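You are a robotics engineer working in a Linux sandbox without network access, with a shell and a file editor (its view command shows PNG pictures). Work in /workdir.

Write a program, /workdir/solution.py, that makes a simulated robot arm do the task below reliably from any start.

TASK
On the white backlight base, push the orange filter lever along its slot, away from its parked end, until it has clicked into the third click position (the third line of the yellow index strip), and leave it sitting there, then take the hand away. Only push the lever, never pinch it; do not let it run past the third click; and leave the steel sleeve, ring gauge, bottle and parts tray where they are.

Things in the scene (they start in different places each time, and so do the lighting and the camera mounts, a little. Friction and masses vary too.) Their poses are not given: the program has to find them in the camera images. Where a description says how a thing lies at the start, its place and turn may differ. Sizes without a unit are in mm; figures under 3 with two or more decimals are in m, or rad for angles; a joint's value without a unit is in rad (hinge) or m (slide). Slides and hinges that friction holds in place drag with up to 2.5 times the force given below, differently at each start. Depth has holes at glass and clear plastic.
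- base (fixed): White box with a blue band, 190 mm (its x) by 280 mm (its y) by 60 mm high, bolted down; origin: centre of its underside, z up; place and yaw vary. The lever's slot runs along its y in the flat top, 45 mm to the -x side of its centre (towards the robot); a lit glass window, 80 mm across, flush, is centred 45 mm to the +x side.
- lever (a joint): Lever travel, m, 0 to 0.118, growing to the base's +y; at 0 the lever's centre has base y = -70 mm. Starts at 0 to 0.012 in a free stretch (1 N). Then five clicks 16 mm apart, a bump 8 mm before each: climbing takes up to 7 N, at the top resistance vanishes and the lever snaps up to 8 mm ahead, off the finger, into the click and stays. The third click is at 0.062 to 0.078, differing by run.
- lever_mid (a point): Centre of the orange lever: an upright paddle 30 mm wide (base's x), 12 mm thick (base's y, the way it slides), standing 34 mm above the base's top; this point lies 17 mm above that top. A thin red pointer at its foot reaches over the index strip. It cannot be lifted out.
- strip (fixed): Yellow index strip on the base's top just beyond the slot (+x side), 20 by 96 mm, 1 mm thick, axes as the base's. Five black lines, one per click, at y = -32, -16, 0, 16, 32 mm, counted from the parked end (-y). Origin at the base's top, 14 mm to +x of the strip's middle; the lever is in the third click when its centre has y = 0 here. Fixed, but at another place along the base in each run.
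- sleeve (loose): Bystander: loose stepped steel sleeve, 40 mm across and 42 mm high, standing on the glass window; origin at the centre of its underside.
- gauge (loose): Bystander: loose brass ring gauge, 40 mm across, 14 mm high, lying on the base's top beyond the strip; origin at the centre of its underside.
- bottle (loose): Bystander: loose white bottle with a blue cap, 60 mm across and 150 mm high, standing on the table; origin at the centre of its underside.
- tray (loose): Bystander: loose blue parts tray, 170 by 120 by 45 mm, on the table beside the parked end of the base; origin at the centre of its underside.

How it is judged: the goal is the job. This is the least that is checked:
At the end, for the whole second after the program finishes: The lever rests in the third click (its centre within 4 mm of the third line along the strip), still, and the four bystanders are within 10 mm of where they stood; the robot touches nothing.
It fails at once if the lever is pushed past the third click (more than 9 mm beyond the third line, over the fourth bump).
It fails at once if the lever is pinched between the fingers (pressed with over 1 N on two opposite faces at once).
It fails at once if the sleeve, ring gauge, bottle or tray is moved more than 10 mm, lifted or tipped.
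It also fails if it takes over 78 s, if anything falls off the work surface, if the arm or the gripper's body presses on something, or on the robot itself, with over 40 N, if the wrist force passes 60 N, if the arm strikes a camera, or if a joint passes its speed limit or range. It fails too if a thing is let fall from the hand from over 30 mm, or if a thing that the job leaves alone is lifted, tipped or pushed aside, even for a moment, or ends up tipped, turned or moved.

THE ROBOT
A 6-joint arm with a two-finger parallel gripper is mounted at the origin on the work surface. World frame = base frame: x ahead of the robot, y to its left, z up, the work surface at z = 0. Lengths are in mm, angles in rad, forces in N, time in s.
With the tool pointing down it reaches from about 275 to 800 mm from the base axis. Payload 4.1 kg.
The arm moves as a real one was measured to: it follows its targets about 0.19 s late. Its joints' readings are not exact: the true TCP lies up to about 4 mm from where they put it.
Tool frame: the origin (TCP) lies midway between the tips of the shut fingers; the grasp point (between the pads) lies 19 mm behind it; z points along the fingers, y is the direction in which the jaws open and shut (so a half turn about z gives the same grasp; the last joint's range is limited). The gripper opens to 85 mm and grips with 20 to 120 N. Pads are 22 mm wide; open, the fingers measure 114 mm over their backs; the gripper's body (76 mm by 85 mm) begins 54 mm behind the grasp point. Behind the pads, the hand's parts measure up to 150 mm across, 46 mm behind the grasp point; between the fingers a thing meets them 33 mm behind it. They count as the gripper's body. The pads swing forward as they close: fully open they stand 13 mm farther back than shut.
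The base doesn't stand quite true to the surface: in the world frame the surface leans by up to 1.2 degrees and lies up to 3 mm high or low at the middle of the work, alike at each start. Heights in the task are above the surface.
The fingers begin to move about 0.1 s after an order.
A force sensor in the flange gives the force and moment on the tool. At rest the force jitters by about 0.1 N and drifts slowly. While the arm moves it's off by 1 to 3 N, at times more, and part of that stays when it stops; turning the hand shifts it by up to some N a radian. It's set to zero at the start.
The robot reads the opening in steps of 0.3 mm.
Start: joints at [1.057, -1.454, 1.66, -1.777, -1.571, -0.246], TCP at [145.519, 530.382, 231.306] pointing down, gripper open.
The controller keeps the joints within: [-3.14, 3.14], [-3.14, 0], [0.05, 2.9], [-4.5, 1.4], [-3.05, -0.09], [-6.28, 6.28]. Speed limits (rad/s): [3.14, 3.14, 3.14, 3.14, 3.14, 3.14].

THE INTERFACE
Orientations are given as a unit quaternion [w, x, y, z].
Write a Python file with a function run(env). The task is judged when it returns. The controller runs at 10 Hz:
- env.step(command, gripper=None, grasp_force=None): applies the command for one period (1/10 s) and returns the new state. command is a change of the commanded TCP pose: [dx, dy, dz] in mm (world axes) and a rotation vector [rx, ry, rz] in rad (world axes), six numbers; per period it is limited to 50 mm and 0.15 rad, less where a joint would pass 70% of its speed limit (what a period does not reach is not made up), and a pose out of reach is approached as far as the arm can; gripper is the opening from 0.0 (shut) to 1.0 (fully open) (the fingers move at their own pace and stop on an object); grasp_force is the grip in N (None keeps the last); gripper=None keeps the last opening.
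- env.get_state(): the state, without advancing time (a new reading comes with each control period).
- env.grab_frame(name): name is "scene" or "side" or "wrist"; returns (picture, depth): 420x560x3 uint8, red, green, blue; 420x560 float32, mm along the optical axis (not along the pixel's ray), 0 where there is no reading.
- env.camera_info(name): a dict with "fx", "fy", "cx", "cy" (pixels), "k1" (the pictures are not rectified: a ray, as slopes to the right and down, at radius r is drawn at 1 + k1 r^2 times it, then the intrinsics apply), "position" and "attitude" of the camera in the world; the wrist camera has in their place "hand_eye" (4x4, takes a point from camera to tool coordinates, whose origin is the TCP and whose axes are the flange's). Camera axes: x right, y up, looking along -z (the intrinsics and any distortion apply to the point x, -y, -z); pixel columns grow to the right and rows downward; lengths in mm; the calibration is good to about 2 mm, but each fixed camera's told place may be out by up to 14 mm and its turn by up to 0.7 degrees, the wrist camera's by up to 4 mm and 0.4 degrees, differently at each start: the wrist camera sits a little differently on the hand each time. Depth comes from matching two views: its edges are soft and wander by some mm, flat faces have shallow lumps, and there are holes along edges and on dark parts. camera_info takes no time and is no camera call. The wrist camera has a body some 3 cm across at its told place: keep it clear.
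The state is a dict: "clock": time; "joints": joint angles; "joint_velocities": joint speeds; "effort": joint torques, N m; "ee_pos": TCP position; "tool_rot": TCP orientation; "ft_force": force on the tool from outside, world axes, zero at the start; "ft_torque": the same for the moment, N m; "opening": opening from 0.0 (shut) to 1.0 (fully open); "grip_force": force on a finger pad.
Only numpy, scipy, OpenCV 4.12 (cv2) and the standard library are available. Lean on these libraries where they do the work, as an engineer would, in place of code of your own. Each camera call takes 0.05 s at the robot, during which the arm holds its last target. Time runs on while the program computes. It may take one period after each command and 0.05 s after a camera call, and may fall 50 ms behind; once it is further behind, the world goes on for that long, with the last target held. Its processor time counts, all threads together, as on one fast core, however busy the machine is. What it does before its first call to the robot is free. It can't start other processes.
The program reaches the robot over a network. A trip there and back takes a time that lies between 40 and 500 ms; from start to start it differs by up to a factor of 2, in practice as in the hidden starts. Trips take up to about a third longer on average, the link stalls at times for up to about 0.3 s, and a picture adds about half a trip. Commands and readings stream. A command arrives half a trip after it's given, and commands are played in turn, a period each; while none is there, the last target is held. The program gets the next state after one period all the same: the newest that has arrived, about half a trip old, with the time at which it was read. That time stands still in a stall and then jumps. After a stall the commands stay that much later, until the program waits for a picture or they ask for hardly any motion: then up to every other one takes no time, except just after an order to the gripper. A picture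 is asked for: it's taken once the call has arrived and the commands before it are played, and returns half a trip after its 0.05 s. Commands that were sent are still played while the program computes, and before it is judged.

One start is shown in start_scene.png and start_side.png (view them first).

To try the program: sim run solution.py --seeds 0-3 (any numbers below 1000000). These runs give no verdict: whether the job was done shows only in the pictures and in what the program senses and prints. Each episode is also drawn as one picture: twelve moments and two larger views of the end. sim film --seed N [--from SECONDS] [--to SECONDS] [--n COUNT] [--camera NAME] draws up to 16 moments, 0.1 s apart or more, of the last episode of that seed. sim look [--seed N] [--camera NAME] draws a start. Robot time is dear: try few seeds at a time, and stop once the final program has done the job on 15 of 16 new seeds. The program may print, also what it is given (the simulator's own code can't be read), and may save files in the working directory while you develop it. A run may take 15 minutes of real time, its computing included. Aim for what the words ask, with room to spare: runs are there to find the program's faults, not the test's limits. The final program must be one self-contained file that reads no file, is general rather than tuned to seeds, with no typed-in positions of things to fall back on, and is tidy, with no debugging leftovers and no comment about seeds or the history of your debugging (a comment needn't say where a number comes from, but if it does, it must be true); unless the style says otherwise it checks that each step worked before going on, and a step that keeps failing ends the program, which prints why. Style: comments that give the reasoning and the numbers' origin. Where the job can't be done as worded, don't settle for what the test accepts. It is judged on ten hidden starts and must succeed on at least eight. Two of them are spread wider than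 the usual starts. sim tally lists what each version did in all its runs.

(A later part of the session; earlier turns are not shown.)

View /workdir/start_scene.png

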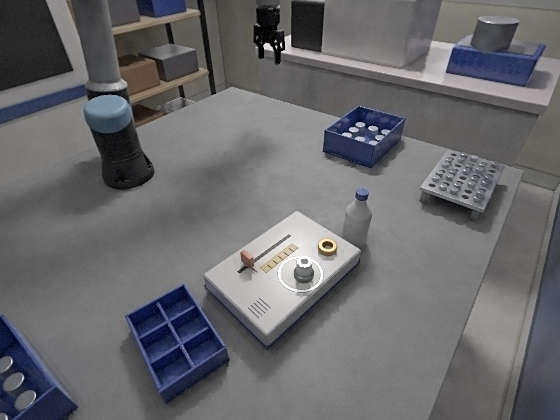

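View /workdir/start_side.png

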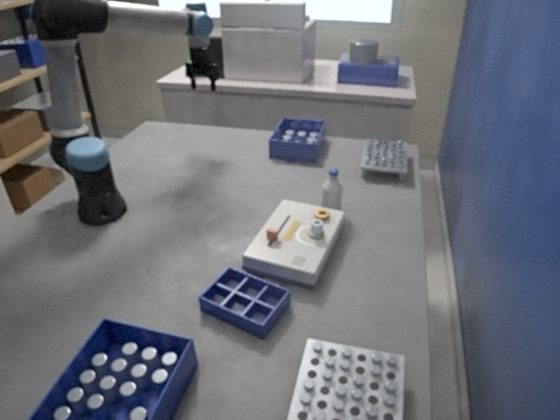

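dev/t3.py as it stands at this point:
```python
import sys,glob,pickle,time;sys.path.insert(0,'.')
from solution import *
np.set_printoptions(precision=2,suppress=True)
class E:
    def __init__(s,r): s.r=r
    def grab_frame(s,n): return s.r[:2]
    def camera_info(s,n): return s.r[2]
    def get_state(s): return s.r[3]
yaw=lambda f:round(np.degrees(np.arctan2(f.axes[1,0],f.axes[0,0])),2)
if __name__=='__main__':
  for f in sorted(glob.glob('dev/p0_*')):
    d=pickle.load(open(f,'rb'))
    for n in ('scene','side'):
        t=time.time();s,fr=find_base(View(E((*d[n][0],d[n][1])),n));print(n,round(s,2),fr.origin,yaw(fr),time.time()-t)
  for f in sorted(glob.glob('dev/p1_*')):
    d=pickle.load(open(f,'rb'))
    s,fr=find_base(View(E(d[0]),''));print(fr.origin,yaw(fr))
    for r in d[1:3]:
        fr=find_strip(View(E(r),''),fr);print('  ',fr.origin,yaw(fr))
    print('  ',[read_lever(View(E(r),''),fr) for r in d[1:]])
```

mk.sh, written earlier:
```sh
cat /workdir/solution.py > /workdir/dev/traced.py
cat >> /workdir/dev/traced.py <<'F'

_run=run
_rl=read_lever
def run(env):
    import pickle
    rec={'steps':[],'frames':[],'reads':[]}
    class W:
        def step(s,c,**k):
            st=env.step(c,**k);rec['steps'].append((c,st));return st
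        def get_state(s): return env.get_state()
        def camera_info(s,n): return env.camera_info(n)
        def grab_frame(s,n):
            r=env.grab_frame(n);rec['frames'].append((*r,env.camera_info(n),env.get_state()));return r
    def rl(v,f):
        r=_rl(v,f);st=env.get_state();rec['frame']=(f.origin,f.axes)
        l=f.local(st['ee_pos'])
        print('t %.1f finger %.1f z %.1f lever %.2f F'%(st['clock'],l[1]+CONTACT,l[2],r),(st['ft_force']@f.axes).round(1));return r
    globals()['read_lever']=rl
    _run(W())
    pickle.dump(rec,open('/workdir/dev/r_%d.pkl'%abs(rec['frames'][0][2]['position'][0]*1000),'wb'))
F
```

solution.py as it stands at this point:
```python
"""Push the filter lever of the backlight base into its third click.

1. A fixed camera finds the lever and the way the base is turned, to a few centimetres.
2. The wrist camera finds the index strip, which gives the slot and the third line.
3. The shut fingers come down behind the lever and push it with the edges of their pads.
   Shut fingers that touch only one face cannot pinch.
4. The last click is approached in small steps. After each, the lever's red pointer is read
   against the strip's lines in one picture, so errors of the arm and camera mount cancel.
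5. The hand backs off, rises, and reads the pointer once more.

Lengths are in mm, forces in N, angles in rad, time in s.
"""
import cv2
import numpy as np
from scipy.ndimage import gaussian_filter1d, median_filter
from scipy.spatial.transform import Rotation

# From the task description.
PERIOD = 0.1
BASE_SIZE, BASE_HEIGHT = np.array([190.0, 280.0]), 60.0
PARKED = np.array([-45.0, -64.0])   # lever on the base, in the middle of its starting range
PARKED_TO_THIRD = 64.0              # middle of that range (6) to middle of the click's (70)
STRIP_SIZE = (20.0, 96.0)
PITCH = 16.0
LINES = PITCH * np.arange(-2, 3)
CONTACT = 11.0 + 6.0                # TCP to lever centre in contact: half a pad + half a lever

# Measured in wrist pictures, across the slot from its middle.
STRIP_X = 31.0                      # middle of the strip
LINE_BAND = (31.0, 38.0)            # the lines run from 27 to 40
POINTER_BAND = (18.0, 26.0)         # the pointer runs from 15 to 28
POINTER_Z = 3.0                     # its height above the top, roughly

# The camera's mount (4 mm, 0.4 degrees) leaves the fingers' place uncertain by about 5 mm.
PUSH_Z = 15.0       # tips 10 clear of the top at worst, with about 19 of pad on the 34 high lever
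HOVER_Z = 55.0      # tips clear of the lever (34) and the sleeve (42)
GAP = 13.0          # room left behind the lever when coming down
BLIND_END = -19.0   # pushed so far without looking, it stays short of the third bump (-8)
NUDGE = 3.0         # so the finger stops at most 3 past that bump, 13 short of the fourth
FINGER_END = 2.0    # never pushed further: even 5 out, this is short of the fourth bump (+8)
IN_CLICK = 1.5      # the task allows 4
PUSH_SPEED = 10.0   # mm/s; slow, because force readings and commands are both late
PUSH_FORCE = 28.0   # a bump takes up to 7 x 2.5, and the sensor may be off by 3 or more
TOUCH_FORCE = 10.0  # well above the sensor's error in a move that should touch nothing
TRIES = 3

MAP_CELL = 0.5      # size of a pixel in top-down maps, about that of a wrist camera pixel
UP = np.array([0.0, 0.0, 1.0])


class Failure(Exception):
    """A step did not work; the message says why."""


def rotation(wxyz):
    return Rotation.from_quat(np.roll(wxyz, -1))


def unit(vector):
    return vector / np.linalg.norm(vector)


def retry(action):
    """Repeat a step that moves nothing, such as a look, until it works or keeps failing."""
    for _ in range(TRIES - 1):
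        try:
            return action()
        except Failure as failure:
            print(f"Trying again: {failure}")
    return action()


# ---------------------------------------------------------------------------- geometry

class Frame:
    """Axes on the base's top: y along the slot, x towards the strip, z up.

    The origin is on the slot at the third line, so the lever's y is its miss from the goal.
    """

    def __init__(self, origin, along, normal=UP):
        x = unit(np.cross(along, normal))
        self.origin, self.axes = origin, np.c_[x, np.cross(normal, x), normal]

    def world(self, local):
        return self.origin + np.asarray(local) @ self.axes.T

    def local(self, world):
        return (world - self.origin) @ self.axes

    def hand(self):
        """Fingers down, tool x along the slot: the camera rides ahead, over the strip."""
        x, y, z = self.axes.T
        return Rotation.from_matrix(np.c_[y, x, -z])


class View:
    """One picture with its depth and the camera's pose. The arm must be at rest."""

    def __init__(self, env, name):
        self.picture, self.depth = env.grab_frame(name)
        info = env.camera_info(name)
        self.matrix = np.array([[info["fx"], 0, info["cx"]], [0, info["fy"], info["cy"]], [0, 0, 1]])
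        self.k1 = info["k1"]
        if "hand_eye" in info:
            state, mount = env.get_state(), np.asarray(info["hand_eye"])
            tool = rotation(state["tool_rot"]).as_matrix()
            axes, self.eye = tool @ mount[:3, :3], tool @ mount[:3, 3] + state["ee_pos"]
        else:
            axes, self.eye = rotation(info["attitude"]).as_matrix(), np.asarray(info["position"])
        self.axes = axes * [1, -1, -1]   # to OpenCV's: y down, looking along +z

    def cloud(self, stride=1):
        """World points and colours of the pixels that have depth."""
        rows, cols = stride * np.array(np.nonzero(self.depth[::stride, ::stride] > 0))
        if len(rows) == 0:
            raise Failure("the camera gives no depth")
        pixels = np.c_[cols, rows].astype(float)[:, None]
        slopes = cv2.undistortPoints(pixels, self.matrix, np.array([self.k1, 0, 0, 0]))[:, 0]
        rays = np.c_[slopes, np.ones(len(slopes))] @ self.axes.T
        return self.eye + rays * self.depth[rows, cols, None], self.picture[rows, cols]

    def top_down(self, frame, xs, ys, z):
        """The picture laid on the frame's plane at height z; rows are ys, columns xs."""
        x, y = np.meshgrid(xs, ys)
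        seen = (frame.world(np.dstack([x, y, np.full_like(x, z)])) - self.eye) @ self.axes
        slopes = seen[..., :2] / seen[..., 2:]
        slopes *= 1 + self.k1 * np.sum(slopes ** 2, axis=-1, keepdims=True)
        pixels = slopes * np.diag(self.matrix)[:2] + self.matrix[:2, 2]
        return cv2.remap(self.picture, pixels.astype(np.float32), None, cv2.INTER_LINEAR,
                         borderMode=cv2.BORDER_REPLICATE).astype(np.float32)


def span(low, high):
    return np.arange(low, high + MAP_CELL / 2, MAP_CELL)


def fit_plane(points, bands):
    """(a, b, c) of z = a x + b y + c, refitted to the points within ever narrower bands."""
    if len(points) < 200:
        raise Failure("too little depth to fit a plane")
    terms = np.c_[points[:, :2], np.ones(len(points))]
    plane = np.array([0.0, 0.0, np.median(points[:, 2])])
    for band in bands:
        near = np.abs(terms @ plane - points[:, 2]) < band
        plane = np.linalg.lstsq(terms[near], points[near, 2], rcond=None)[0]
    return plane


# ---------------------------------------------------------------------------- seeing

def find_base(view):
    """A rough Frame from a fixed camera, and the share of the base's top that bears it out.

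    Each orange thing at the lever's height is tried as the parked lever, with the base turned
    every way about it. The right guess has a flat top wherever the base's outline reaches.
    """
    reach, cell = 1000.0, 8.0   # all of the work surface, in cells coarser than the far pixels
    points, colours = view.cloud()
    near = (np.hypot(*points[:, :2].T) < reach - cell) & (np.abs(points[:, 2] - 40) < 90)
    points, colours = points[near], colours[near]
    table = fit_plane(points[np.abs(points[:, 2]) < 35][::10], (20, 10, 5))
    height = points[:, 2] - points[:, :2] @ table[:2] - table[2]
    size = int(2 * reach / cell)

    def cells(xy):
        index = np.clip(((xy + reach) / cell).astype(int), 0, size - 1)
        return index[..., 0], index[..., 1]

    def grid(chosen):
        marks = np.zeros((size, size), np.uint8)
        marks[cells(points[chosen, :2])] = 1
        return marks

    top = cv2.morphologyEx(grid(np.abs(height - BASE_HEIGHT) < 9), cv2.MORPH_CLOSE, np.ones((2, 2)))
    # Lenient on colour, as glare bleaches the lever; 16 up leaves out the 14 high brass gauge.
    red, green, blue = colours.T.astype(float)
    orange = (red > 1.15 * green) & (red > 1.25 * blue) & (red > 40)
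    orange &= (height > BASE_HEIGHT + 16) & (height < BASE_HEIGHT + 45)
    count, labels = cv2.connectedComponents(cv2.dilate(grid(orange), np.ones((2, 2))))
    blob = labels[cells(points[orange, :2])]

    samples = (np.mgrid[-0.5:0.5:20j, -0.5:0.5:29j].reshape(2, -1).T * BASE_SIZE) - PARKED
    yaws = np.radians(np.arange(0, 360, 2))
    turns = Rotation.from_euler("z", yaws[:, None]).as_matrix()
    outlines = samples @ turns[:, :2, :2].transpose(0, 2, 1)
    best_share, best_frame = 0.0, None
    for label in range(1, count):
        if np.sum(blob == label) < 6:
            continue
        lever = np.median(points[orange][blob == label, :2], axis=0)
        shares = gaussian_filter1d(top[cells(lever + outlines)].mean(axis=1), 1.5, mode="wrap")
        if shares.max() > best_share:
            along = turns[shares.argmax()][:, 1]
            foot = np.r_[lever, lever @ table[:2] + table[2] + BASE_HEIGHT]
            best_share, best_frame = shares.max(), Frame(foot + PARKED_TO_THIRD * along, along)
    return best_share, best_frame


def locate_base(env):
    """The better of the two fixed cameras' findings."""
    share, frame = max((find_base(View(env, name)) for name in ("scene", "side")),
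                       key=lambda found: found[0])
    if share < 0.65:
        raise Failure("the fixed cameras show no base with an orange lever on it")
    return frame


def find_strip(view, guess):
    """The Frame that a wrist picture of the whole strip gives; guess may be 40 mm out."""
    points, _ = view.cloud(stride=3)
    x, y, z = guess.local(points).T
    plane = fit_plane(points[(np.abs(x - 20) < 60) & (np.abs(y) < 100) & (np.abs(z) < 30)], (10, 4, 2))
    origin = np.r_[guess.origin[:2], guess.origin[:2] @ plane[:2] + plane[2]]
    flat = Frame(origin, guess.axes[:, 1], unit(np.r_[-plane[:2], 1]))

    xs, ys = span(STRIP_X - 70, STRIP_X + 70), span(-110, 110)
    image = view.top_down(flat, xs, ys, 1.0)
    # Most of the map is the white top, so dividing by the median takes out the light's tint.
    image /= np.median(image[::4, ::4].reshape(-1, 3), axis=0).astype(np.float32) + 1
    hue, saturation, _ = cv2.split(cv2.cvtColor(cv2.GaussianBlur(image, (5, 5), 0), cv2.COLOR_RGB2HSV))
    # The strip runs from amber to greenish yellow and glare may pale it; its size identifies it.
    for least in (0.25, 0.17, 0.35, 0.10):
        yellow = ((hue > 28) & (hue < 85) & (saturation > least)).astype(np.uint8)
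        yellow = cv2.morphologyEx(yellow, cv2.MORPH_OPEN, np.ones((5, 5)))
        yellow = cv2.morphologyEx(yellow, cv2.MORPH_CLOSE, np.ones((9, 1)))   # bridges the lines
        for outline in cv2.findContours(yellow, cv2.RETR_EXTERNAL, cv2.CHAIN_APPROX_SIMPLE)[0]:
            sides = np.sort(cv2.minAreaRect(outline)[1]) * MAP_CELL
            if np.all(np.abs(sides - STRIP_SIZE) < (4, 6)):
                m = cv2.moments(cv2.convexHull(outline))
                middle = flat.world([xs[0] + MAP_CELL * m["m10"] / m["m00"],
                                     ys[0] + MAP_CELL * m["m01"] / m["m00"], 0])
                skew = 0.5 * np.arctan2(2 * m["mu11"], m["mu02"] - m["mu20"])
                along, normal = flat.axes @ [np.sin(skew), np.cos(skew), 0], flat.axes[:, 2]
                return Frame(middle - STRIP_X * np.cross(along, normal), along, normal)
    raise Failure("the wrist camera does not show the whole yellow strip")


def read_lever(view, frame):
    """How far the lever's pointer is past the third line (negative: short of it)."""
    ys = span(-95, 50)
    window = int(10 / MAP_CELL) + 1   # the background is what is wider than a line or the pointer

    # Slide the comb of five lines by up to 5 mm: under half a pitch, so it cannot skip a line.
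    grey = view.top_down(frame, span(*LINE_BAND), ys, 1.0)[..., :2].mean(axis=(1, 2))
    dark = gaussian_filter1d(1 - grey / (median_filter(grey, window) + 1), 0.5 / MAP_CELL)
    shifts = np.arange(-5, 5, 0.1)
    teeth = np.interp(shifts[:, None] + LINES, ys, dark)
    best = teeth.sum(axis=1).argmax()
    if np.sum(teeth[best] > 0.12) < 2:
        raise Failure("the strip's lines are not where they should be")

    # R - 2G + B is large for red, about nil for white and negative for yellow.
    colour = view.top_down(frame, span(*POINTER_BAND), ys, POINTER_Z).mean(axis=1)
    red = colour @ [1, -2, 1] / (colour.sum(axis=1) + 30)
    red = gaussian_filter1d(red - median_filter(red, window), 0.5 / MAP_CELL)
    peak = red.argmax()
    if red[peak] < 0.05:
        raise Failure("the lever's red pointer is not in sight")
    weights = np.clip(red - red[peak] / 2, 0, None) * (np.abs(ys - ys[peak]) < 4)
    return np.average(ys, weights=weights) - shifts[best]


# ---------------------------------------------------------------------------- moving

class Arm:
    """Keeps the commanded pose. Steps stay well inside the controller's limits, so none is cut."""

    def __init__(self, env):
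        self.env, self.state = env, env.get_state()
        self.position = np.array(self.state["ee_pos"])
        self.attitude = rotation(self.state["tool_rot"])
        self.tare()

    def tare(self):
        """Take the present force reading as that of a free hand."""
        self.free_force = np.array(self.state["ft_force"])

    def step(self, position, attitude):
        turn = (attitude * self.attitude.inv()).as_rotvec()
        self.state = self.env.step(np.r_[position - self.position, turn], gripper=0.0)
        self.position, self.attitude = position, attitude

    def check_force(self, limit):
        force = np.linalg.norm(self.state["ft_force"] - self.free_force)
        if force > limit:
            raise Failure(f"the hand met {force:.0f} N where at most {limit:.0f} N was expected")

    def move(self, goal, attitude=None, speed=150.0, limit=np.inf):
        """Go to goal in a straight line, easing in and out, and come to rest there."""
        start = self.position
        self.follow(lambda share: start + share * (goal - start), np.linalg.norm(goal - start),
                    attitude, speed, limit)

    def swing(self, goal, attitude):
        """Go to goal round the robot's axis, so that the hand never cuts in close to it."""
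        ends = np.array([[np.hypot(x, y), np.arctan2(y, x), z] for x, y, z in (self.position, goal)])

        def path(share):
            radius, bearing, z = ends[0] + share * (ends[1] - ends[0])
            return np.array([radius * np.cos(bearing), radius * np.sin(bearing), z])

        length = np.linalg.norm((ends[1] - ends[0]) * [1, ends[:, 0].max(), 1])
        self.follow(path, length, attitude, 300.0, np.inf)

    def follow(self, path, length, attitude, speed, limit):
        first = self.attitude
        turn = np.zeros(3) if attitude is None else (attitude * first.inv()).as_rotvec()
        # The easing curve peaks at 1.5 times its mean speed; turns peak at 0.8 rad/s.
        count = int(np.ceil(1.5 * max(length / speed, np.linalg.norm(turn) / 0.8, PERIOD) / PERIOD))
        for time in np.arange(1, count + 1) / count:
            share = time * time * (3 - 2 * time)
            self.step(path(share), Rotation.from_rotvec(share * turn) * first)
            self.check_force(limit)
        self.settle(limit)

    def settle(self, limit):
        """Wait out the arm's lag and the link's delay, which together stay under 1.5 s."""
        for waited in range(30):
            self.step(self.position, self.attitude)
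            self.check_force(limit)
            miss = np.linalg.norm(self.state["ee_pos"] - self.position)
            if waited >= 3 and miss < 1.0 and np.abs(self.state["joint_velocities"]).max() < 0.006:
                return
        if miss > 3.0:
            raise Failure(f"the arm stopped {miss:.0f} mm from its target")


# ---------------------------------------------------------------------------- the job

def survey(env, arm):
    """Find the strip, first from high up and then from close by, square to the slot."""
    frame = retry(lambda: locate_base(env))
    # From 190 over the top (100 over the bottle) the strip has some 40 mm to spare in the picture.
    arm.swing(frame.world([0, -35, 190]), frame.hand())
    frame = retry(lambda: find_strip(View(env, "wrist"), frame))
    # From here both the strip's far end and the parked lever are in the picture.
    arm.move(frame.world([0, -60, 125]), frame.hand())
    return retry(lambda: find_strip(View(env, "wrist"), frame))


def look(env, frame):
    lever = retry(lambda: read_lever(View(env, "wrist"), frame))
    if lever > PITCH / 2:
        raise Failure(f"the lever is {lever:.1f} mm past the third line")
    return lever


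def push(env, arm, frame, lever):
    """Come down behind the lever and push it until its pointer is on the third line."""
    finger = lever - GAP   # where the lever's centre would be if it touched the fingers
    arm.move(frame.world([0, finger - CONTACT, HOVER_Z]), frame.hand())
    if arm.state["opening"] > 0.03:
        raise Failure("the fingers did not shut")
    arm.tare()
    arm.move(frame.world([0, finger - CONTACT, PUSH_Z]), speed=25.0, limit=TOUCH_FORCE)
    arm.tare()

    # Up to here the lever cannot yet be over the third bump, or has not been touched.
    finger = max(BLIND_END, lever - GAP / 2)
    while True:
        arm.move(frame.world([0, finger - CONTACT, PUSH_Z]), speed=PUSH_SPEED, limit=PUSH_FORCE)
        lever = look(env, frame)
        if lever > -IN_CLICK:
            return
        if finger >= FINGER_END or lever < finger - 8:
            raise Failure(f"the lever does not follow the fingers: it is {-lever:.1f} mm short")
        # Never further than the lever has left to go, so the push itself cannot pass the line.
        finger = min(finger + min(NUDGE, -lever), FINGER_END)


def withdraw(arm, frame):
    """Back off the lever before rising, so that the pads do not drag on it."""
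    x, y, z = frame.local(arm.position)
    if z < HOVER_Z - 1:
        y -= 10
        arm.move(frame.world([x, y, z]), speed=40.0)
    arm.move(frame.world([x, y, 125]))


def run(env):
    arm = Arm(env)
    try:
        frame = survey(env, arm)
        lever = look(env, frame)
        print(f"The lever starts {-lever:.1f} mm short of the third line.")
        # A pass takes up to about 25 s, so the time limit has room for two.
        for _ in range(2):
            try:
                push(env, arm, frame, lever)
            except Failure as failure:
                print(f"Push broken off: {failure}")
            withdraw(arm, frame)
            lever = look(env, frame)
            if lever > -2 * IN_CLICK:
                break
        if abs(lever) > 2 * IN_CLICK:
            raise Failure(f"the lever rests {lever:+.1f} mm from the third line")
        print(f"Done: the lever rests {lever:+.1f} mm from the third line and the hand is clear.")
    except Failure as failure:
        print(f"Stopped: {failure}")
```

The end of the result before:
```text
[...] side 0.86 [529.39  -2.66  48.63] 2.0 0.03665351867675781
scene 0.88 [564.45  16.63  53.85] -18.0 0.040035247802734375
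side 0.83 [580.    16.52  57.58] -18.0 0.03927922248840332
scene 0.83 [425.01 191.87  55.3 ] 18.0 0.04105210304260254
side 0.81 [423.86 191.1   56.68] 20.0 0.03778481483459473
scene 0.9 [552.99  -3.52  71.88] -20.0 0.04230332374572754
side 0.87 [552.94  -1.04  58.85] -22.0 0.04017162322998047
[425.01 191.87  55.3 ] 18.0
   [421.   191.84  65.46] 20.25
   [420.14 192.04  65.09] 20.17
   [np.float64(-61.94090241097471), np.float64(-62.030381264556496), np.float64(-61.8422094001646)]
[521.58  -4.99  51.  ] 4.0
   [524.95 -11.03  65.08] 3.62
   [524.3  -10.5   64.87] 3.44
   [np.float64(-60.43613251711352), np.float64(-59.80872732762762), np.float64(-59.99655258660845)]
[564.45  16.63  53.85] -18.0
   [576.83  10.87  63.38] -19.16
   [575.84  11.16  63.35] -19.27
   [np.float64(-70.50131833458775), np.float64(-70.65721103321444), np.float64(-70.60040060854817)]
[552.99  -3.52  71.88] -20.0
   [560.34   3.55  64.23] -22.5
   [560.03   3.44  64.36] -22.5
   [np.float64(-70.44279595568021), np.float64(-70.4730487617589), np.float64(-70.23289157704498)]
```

```bash
cd /workdir; sim run dev/traced.py --seeds 0-1; ls dev
```

```text
seed 0: ran (34.83 s, 0.07 s of it while the program computed)
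  peaks (forces smoothed over 0.04 s; joint_speed as a share of its limit): {'wrist_N': 9.35, 'joint_speed': 0.17}
  printed:
    t 7.0 finger -42.8 z 124.8 lever -70.24 F [0.4 0.7 0.6]
    The lever starts 70.2 mm short of the third line.
    t 21.9 finger -19.1 z 15.0 lever -22.73 F [-0.4 -1.7  1. ]
    t 23.0 finger -16.0 z 15.0 lever -16.44 F [ 0.4 -0.1 -0.1]
    t 24.4 finger -13.0 z 15.0 lever -16.46 F [ 0.4 -0.4 -0.4]
    t 25.5 finger -10.8 z 15.0 lever -14.48 F [-1.5 -8.1  2.2]
    t 26.7 finger -7.5 z 15.0 lever -11.13 F [-1.4 -5.8  1.6]
    t 27.9 finger -4.3 z 15.0 lever -7.86 F [-1.1 -3.2  1.3]
    t 29.1 finger -1.0 z 15.0 lever -4.57 F [ 0.4 -0.1 -0.1]
    t 30.4 finger 2.0 z 15.0 lever 0.17 F [0.4 0.1 0.1]
    t 33.5 finger -8.0 z 125.0 lever -0.45 F [ 0.1  0.5 -0. ]
    Done: the lever rests -0.4 mm from the third line and the hand is clear.
seed 1: ran (29.52 s, 0.06 s of it while the program computed)
  peaks (forces smoothed over 0.04 s; joint_speed as a share of its limit): {'wrist_N': 7.82, 'joint_speed': 0.28}
  printed:
    t 5.5 finger -42.9 z 125.3 lever -62.26 F [2.1 1.4 0.6]
    The lever starts 62.3 mm short of the third line.
    t 18.9 finger -19.1 z 15.0 lever -22.06 F [1.5 0.  0.8]
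    t 19.9 finger -16.0 z 15.0 lever -15.70 F [1.6 0.5 0. ]
    t 21.0 finger -13.0 z 15.0 lever -15.67 F [1.5 0.1 0.3]
    t 22.1 finger -10.7 z 15.1 lever -14.29 F [ 1.5 -6.  -0.4]
    t 23.2 finger -7.4 z 15.0 lever -10.96 F [ 1.5 -3.   0.3]
    t 24.2 finger -4.2 z 15.0 lever -7.65 F [ 1.3 -0.9  0.6]
    t 25.3 finger -1.0 z 15.0 lever -0.15 F [2.2 0.8 0. ]
    t 28.2 finger -11.0 z 125.0 lever -0.26 F [ 2.3  1.3 -0.4]
    Done: the lever rests -0.3 mm from the third line and the hand is clear.
seed 0 drawn, picture: /workdir/pics/film_10_0.png
seed 1 drawn, picture: /workdir/pics/film_10_1.png
2 run
lib.py
mk.sh
p0_0_703081.pkl
p0_1_7285.pkl
p0_2_842996.pkl
p0_3_323391.pkl
p1_0_335431.pkl
p1_1_607466.pkl
p1_2_591105.pkl
p1_3_615535.pkl
probe0.py
probe1.py
r_874957.pkl
r_881539.pkl
t1.py
t2.py
t3.py
traced.py
v0.py
v1.py
v2.py
```

```bash
cd /workdir; cat > dev/t4.py <<'E'
import sys,glob,pickle,cv2,numpy as np
rows=[]
for f in sys.argv[1:]:
    r=pickle.load(open(f,'rb'));o,A=r['frame']
    s=''
    for c,st in r['steps']:
        l=(st['ee_pos']-o)@A
        if l[2]<16 and np.linalg.norm(c)>0: s+='%.1f:%.1f '%(l[1]+17,-(st['ft_force']@A)[1])
    print(s)
    fr=r['frames'];rows.append(np.hstack([fr[i][0] for i in (5,-4,-2)]))
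cv2.imwrite('pics/a.png',np.vstack(rows)[...,::-1])
E
python3 dev/t4.py dev/r_*
```

View /workdir/pics/a.png

View /workdir/pics/film_10_0.png

```text
-83.2:0.1 -83.2:0.3 -83.2:0.0 -83.2:-0.1 -83.2:-0.3 -83.1:-0.0 -83.0:0.1 -82.8:-0.2 -82.6:-0.4 -82.4:-0.2 -82.1:-0.5 -81.8:-0.2 -81.4:-0.1 -81.1:-0.2 -80.8:0.1 -80.2:0.0 -79.8:0.1 -79.3:0.1 -78.7:0.4 -78.2:0.3 -77.7:-0.1 -76.9:0.4 -76.4:0.4 -75.7:0.4 -75.2:0.5 -74.5:0.2 -73.6:-0.2 -72.8:0.2 -72.2:0.3 -71.5:0.5 -70.5:0.5 -69.6:0.6 -68.8:0.6 -68.0:0.5 -67.3:0.5 -66.6:3.7 -65.6:3.8 -65.0:3.6 -64.1:3.9 -63.0:3.7 -62.1:3.9 -61.4:3.8 -60.1:3.1 -59.3:3.4 -58.3:2.9 -57.1:3.5 -56.2:3.2 -55.1:3.6 -54.2:3.8 -53.7:4.0 -52.3:3.4 -51.3:3.1 -50.3:3.3 -49.3:3.2 -48.3:3.9 -47.5:3.8 -46.3:3.1 -45.4:3.9 -44.6:6.7 -43.9:9.6 -42.9:8.7 -41.8:7.8 -40.8:6.5 -40.0:5.8 -38.8:4.8 -38.0:4.2 -37.0:3.3 -35.9:3.3 -35.0:2.5 -34.7:1.8 -33.4:0.9 -32.5:0.3 -31.7:0.5 -31.0:0.3 -30.3:0.3 -29.5:0.7 -28.8:3.1 -28.5:6.2 -28.1:9.3 -27.5:8.7 -26.8:8.1 -26.2:6.9 -25.4:7.0 -24.8:6.4 -24.2:5.9 -23.6:5.4 -23.1:4.9 -22.6:4.8 -22.1:4.5 -21.7:4.2 -21.2:3.7 -20.8:3.6 -20.5:3.2 -20.2:2.9 -19.9:2.9 -19.7:2.5 -19.5:2.3 -19.2:1.7 -19.1:1.8 -19.1:1.6 -19.0:1.7 -18.0:0.7 -16.0:-0.1 -16.0:-0.1 -15.9:0.1 -15.5:0.0 -14.8:-0.2 -13.0:0.5 -13.0:0.6 -12.9:0.4 -12.8:2.3 -12.6:4.8 -10.8:8.3 -10.8:8.0 -10.8:7.9 -10.8:7.9 -9.9:7.4 -7.5:5.9 -7.5:6.0 -7.5:6.0 -7.0:5.5 -6.6:4.7 -4.3:2.8 -4.2:2.6 -4.1:3.1 -3.9:2.8 -3.3:2.3 -1.0:0.1 -1.0:0.0 -0.9:0.2 -0.6:-0.2 0.1:-0.1 2.0:-0.2 2.0:0.3 1.5:-0.2 -0.2:-0.9 -8.0:-0.6 -8.0:-0.9 -8.0:-0.6 
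-75.3:-1.6 -75.3:-1.5 -75.3:-1.4 -75.2:-1.1 -75.1:-1.3 -75.0:-1.4 -74.9:-1.2 -74.7:-1.2 -74.4:-1.4 -74.1:-1.2 -73.9:-1.0 -73.5:-1.1 -73.0:-1.2 -72.6:-1.0 -72.2:-0.8 -71.6:-0.8 -71.1:-0.7 -70.5:-0.6 -70.0:-0.5 -69.3:-0.8 -68.7:-0.4 -68.0:-0.4 -67.3:-0.3 -66.6:-0.6 -65.9:-0.8 -65.1:-0.3 -64.3:-0.6 -63.4:-0.8 -62.7:-1.2 -61.8:-0.8 -60.8:-1.1 -60.0:-1.1 -59.1:1.5 -58.4:1.5 -57.5:1.3 -56.5:1.5 -55.6:1.8 -54.7:1.3 -53.7:1.5 -52.7:1.4 -51.6:1.0 -50.7:1.2 -49.8:1.5 -48.7:1.2 -47.8:1.5 -46.8:1.6 -46.0:1.3 -44.8:2.9 -44.2:6.3 -43.2:6.1 -42.2:5.4 -41.2:4.6 -40.2:3.6 -39.2:3.7 -38.1:2.3 -37.1:1.9 -36.0:1.1 -35.3:0.2 -34.2:-0.6 -33.3:-1.3 -32.4:-1.1 -31.5:-0.8 -30.7:-0.9 -29.9:-0.7 -29.2:-0.9 -28.6:3.0 -28.2:7.0 -27.6:6.4 -26.8:5.9 -26.0:5.5 -25.3:4.7 -24.7:4.5 -24.1:4.0 -23.5:3.4 -22.9:2.7 -22.3:2.7 -21.8:2.2 -21.6:2.1 -21.0:1.5 -20.6:0.6 -20.2:0.5 -20.0:0.2 -19.7:0.1 -19.5:0.2 -19.3:0.1 -19.1:0.1 -19.0:0.3 -18.8:0.2 -18.3:-0.5 -17.6:-0.5 -16.0:-0.4 -16.0:-0.6 -15.8:-0.7 -15.3:-0.6 -14.6:-0.7 -13.0:-0.3 -13.0:-0.2 -12.8:-0.2 -12.6:3.3 -12.2:6.4 -10.7:6.2 -10.6:6.0 -10.5:6.3 -9.9:5.6 -9.1:4.6 -7.4:2.7 -7.4:3.3 -7.2:3.1 -6.7:2.4 -6.0:2.3 -4.2:1.0 -4.1:0.9 -4.0:0.8 -3.5:0.5 -2.8:-0.3 -1.0:-0.7 -1.2:-0.8 -2.0:-0.9 -4.6:-1.1 -11.0:-1.4 -11.0:-1.1
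```

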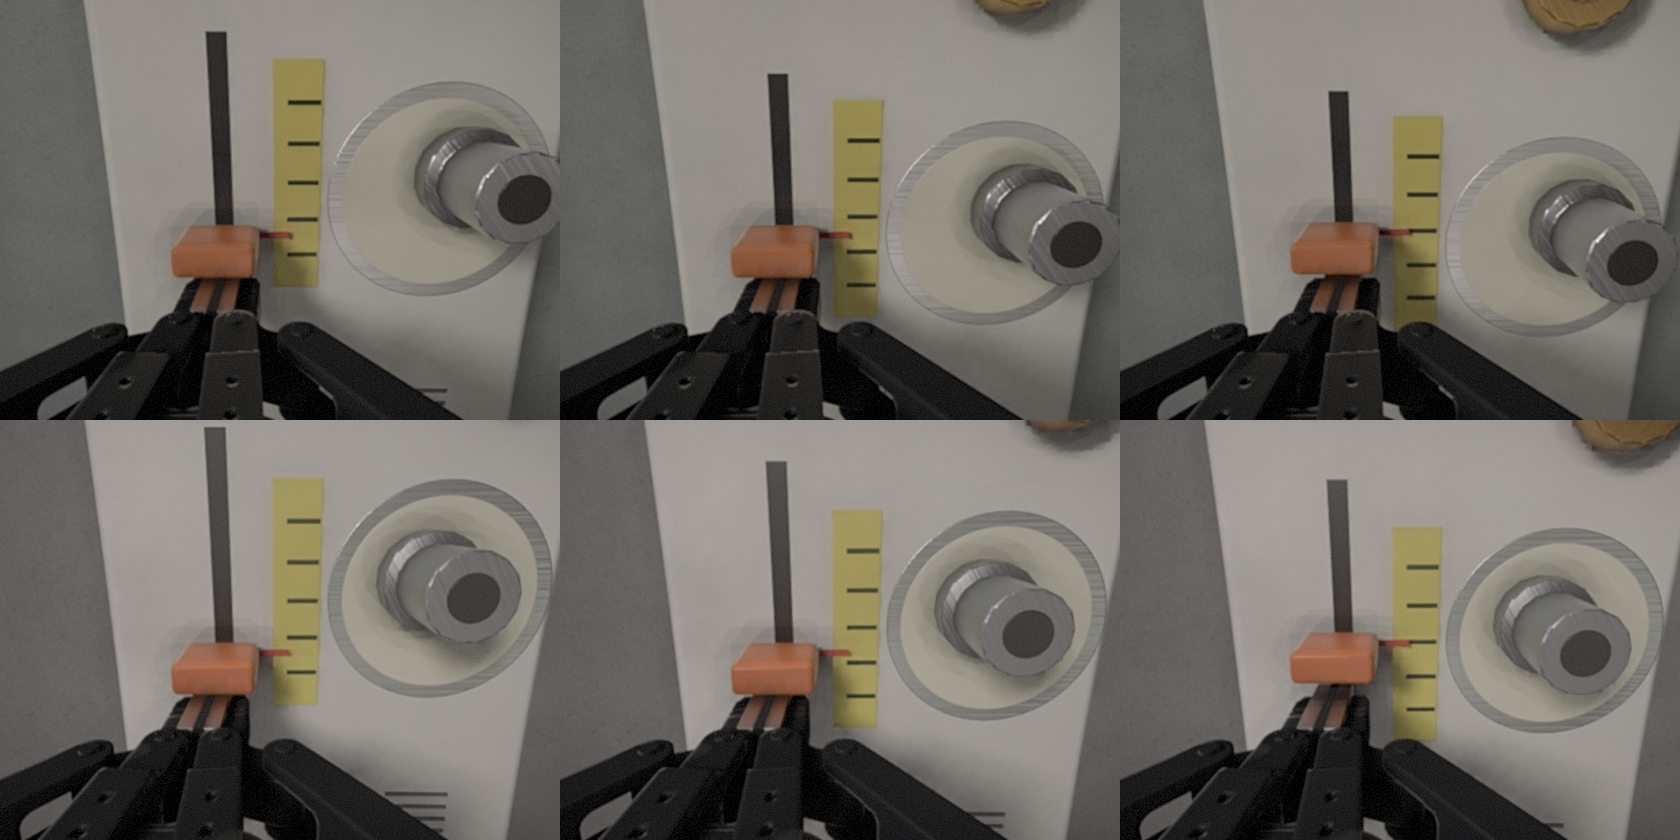

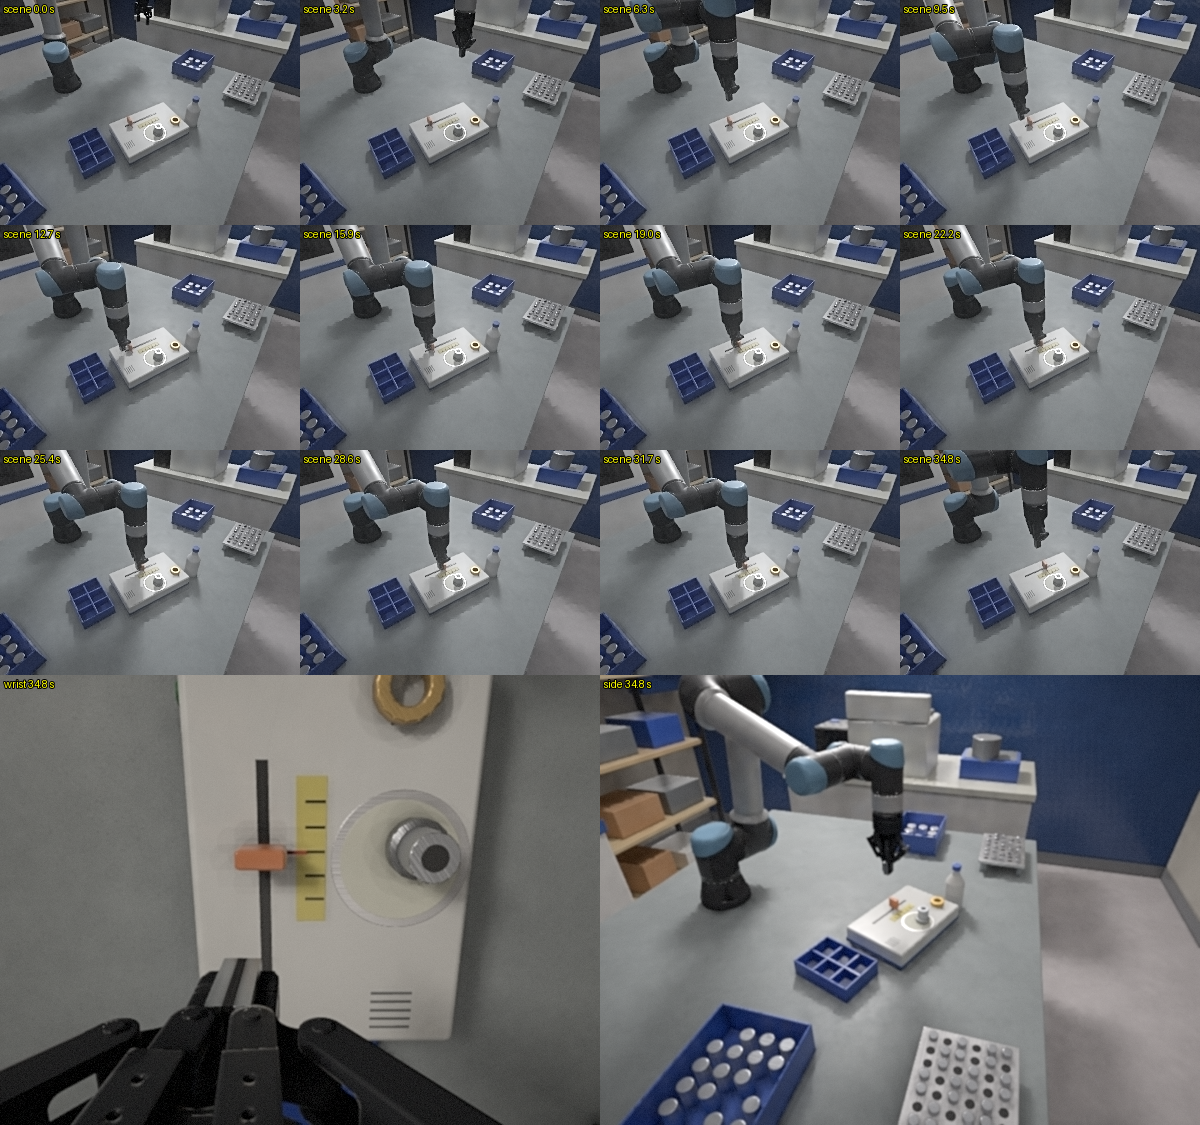

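```bash
cd /workdir; python3 - <<'E'
s=open('solution.py').read()
s=s.replace("""NUDGE = 3.0         # so the finger stops at most 3 past that bump, 13 short of the fourth
FINGER_END = 2.0    # never pushed further: even 5 out, this is short of the fourth bump (+8)
""","""NUDGE = 3.0         # small beside the 16 between the third bump and the fourth
MAX_LAG = 10.0      # twice that uncertainty: a lever so far behind the fingers has been missed
""")
s=s.replace("if finger >= FINGER_END or lever < finger - 8:","if lever < finger - MAX_LAG:")
s=s.replace("""        # Never further than the lever has left to go, so the push itself cannot pass the line.
        finger = min(finger + min(NUDGE, -lever), FINGER_END)
""","""        # Friction can hold the lever even beyond the bump, so go on until it is seen in the click.
        # No step is longer than the way it has left, so the push itself cannot pass the line.
        finger += min(NUDGE, -lever)
""")
open('solution.py','w').write(s)
E
sh dev/mk.sh; sim run dev/traced.py --seeds 2-7 | grep -v drawn
cat > dev/t5.py <<'E'
import sys,glob,pickle;sys.path.insert(0,'.');sys.path.insert(0,'dev')
from t3 import *
tiles=[]
for f in sorted(glob.glob('dev/r_*')):
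    r=pickle.load(open(f,'rb'));o,A=r['frame'];fr=Frame(o,A[:,1],A[:,2])
    print(f,o,yaw(fr),[round(find_base(View(E(x),''))[0],2) for x in r['frames'][:2]])
    out=[]
    for x in r['frames'][4:]:
        v=View(E(x),'');ys=span(-95,50)
        c=v.top_down(fr,span(*POINTER_BAND),ys,3).mean(1);red=c@[1,-2,1]/(c.sum(1)+30)
        red=gaussian_filter1d(red-median_filter(red,21),1);p=red.argmax()
        out.append('%.2f/%.3f'%(red[p],red[abs(ys-ys[p])>4].max()))
    print('  ',*out)
    tiles.append(np.vstack([cv2.resize(View(E(r['frames'][i]),'').top_down(fr,span(-20,45),span(-80,52),3)[::-1],None,fx=1.5,fy=1.5) for i in (4,-2,-1)]))
cv2.imwrite('pics/a.png',np.hstack(tiles)[...,::-1].astype(np.uint8))
E
python3 dev/t5.py
```

View /workdir/pics/a.png

```text
seed 2: ran (33.15 s, 0.11 s of it while the program computed)
  peaks (forces smoothed over 0.04 s; joint_speed as a share of its limit): {'wrist_N': 9.12, 'joint_speed': 0.17}
  printed:
    t 6.7 finger -42.8 z 125.0 lever -70.55 F [ 0.2 -0.2  0.4]
    The lever starts 70.5 mm short of the third line.
    t 21.3 finger -19.2 z 15.0 lever -23.23 F [-1.2 -2.5  0.6]
    t 22.4 finger -16.0 z 15.0 lever -16.11 F [ 0.3 -1.1 -0.1]
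    t 23.4 finger -13.0 z 15.0 lever -16.19 F [-0.1 -0.9  0.4]
    t 24.5 finger -10.8 z 15.0 lever -15.03 F [-1.7 -8.6  2.7]
    t 25.6 finger -7.5 z 15.0 lever -11.68 F [-1.6 -6.2  1.6]
    t 26.8 finger -4.3 z 15.0 lever -8.34 F [-1.4 -4.2  1.1]
    t 27.8 finger -1.0 z 15.0 lever -5.03 F [-0.2 -1.1  0.1]
    t 29.0 finger 2.0 z 15.0 lever 0.01 F [ 0.7 -1.   0.2]
    t 31.8 finger -8.0 z 125.0 lever -0.17 F [ 0.2  0.1 -0.4]
    Done: the lever rests -0.2 mm from the third line and the hand is clear.
seed 3: ran (30.43 s, 0.11 s of it while the program computed)
  peaks (forces smoothed over 0.04 s; joint_speed as a share of its limit): {'wrist_N': 8.53, 'joint_speed': 0.21}
  printed:
    t 6.7 finger -43.1 z 125.2 lever -60.11 F [-0.   0.6  0.5]
    The lever starts 60.1 mm short of the third line.
    t 19.7 finger -19.0 z 15.0 lever -15.89 F [-0.  -0.5 -0.3]
    t 20.8 finger -16.0 z 15.0 lever -15.93 F [-0.6 -0.5 -0.8]
    t 21.9 finger -13.8 z 15.1 lever -15.81 F [-0.1 -8.7 -2.3]
    t 23.0 finger -10.6 z 15.1 lever -12.55 F [-0.3 -5.9 -1. ]
    t 24.1 finger -7.4 z 15.0 lever -8.70 F [-1.  -3.1 -0.4]
    t 25.2 finger -4.1 z 15.0 lever -5.43 F [-0.7 -0.8  0.1]
    t 26.3 finger -1.0 z 15.0 lever 0.18 F [-0.2 -0.1 -0.6]
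    t 29.1 finger -11.0 z 125.0 lever 0.01 F [ 0.1  0.2 -0.9]
    Done: the lever rests +0.0 mm from the third line and the hand is clear.
seed 4: ran (31.24 s, 0.12 s of it while the program computed)
  peaks (forces smoothed over 0.04 s; joint_speed as a share of its limit): {'wrist_N': 8.25, 'joint_speed': 0.17}
  printed:
    t 7.4 finger -42.3 z 125.2 lever -57.03 F [0.6 0.5 0.4]
    The lever starts 57.0 mm short of the third line.
    t 20.1 finger -19.0 z 15.0 lever -15.90 F [-0.   0.2  0.1]
    t 21.2 finger -16.0 z 15.0 lever -15.90 F [-0.1 -0.2  0.4]
    t 22.4 finger -13.8 z 15.1 lever -15.14 F [-1.1 -7.7  1.3]
    t 23.5 finger -10.5 z 15.0 lever -11.86 F [-1.1 -5.3  1.2]
    t 24.7 finger -7.2 z 15.0 lever -8.04 F [-1.1 -2.5  1. ]
    t 25.9 finger -4.0 z 15.0 lever -4.75 F [-0.1 -0.3  0.1]
    t 27.0 finger -1.0 z 15.0 lever 0.30 F [-0.4 -0.  -0. ]
    t 29.9 finger -11.0 z 125.0 lever 0.27 F [-0.2 -0.  -0.8]
    Done: the lever rests +0.3 mm from the third line and the hand is clear.
seed 5: ran (30.82 s, 0.12 s of it while the program computed)
  peaks (forces smoothed over 0.04 s; joint_speed as a share of its limit): {'wrist_N': 7.83, 'joint_speed': 0.16}
  printed:
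    t 7.3 finger -42.9 z 124.7 lever -67.82 F [-0.1 -0.3  0.2]
    The lever starts 67.8 mm short of the third line.
    t 21.4 finger -19.0 z 15.0 lever -15.97 F [ 0.6 -1.5  0.6]
    t 22.5 finger -16.9 z 15.0 lever -15.47 F [-0.4 -7.7  0.3]
    t 23.6 finger -13.6 z 15.0 lever -12.13 F [-0.5 -6.1  0.3]
    t 24.7 finger -10.3 z 15.0 lever -8.81 F [-1.1 -3.6  0.2]
    t 25.8 finger -7.0 z 15.0 lever -5.47 F [ 0.  -1.   0.3]
    t 26.9 finger -4.0 z 15.0 lever -0.03 F [ 0.5 -0.7 -0.2]
    t 29.5 finger -14.0 z 125.0 lever 0.02 F [ 0.1 -0.7 -0.4]
    Done: the lever rests +0.0 mm from the third line and the hand is clear.
seed 6: ran (31.27 s, 0.06 s of it while the program computed)
  peaks (forces smoothed over 0.04 s; joint_speed as a share of its limit): {'wrist_N': 8.08, 'joint_speed': 0.19}
  printed:
    t 7.1 finger -43.1 z 125.2 lever -63.55 F [-0.9  0.1  0.1]
    The lever starts 63.6 mm short of the third line.
    t 20.6 finger -19.0 z 15.0 lever -15.99 F [-0.7 -0.   0.5]
    t 21.8 finger -16.0 z 15.0 lever -15.90 F [-0.5 -0.4  0.4]
    t 22.8 finger -13.7 z 15.1 lever -15.41 F [-0.9 -7.1 -1.8]
    t 23.9 finger -10.5 z 15.1 lever -12.20 F [-1.1 -5.6 -0.3]
    t 25.0 finger -7.3 z 15.0 lever -8.98 F [-1.6 -3.2  0.6]
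    t 26.2 finger -4.0 z 15.0 lever -5.62 F [-0.8 -0.7  0.2]
    t 27.2 finger -1.0 z 15.0 lever 0.07 F [-0.7 -0.4  0.3]
    t 29.9 finger -11.0 z 125.0 lever 0.02 F [-0.4  0.3 -0.6]
    Done: the lever rests +0.0 mm from the third line and the hand is clear.
seed 7: ran (31.67 s)
  peaks (forces smoothed over 0.04 s; joint_speed as a share of its limit): {'wrist_N': 8.56, 'joint_speed': 0.17}
  printed:
    t 6.4 finger -42.9 z 125.0 lever -66.31 F [-0.1  0.3  0.5]
    The lever starts 66.3 mm short of the third line.
    t 20.5 finger -19.0 z 15.0 lever -15.99 F [-0.2 -0.3 -0.1]
    t 21.7 finger -16.0 z 15.0 lever -16.01 F [-0.2 -0.3  0.1]
    t 22.8 finger -13.6 z 15.0 lever -15.70 F [-1.5 -6.4  2. ]
    t 24.0 finger -10.6 z 15.0 lever -12.68 F [-1.7 -6.3  1.3]
    t 25.2 finger -7.3 z 15.0 lever -9.42 F [-1.2 -3.9  1.8]
    t 26.3 finger -4.1 z 15.0 lever -6.06 F [-0.6 -1.2  0.3]
    t 27.5 finger -1.0 z 15.0 lever 0.06 F [ 0.4 -0.4  0.1]
    t 30.3 finger -11.0 z 125.0 lever -0.16 F [-0.2  0.2 -0.5]
    Done: the lever rests -0.2 mm from the third line and the hand is clear.
6 run
dev/r_867379.pkl [541.59 103.9   64.59] -12.78 [np.float64(0.88), np.float64(0.83)]
   0.10/0.020 0.25/0.048 0.26/0.049 0.26/0.050 0.26/0.051 0.25/0.051 0.25/0.050 0.26/0.053 0.13/0.026
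dev/r_874957.pkl [560.22   3.69  64.3 ] -22.45 [np.float64(0.9), np.float64(0.88)]
   0.08/0.021 0.21/0.033 0.21/0.034 0.21/0.035 0.21/0.041 0.21/0.042 0.21/0.041 0.21/0.043 0.21/0.045 0.11/0.031
dev/r_878563.pkl [460.47 -50.79  65.23] -6.1 [np.float64(0.9), np.float64(0.86)]
   0.09/0.016 0.22/0.045 0.27/0.047 0.26/0.051 0.24/0.050 0.24/0.050 0.24/0.053 0.24/0.051 0.12/0.029
dev/r_881539.pkl [420.5  191.89  65.24] 20.23 [np.float64(0.83), np.float64(0.8)]
   0.07/0.021 0.20/0.046 0.20/0.049 0.20/0.051 0.20/0.055 0.20/0.054 0.20/0.054 0.20/0.056 0.09/0.029
dev/r_885230.pkl [615.55 -42.03  61.52] -10.39 [np.float64(0.86), np.float64(0.84)]
   0.10/0.019 0.23/0.034 0.24/0.038 0.22/0.040 0.23/0.037 0.23/0.039 0.25/0.040 0.12/0.022
dev/r_890342.pkl [500.23 -53.58  59.93] -19.47 [np.float64(0.91), np.float64(0.88)]
   0.06/0.016 0.20/0.033 0.19/0.035 0.19/0.037 0.18/0.038 0.18/0.039 0.19/0.039 0.17/0.040 0.06/0.022
dev/r_891858.pkl [576.35  11.12  63.28] -19.36 [np.float64(0.88), np.float64(0.82)]
   0.08/0.018 0.21/0.030 0.21/0.031 0.21/0.035 0.22/0.036 0.20/0.036 0.21/0.035 0.21/0.044 0.21/0.044 0.12/0.024
dev/r_893673.pkl [524.56 -10.84  65.  ] 3.33 [np.float64(0.89), np.float64(0.86)]
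   0.10/0.012 0.24/0.031 0.23/0.031 0.23/0.034 0.23/0.034 0.23/0.033 0.24/0.034 0.23/0.034 0.11/0.017
```

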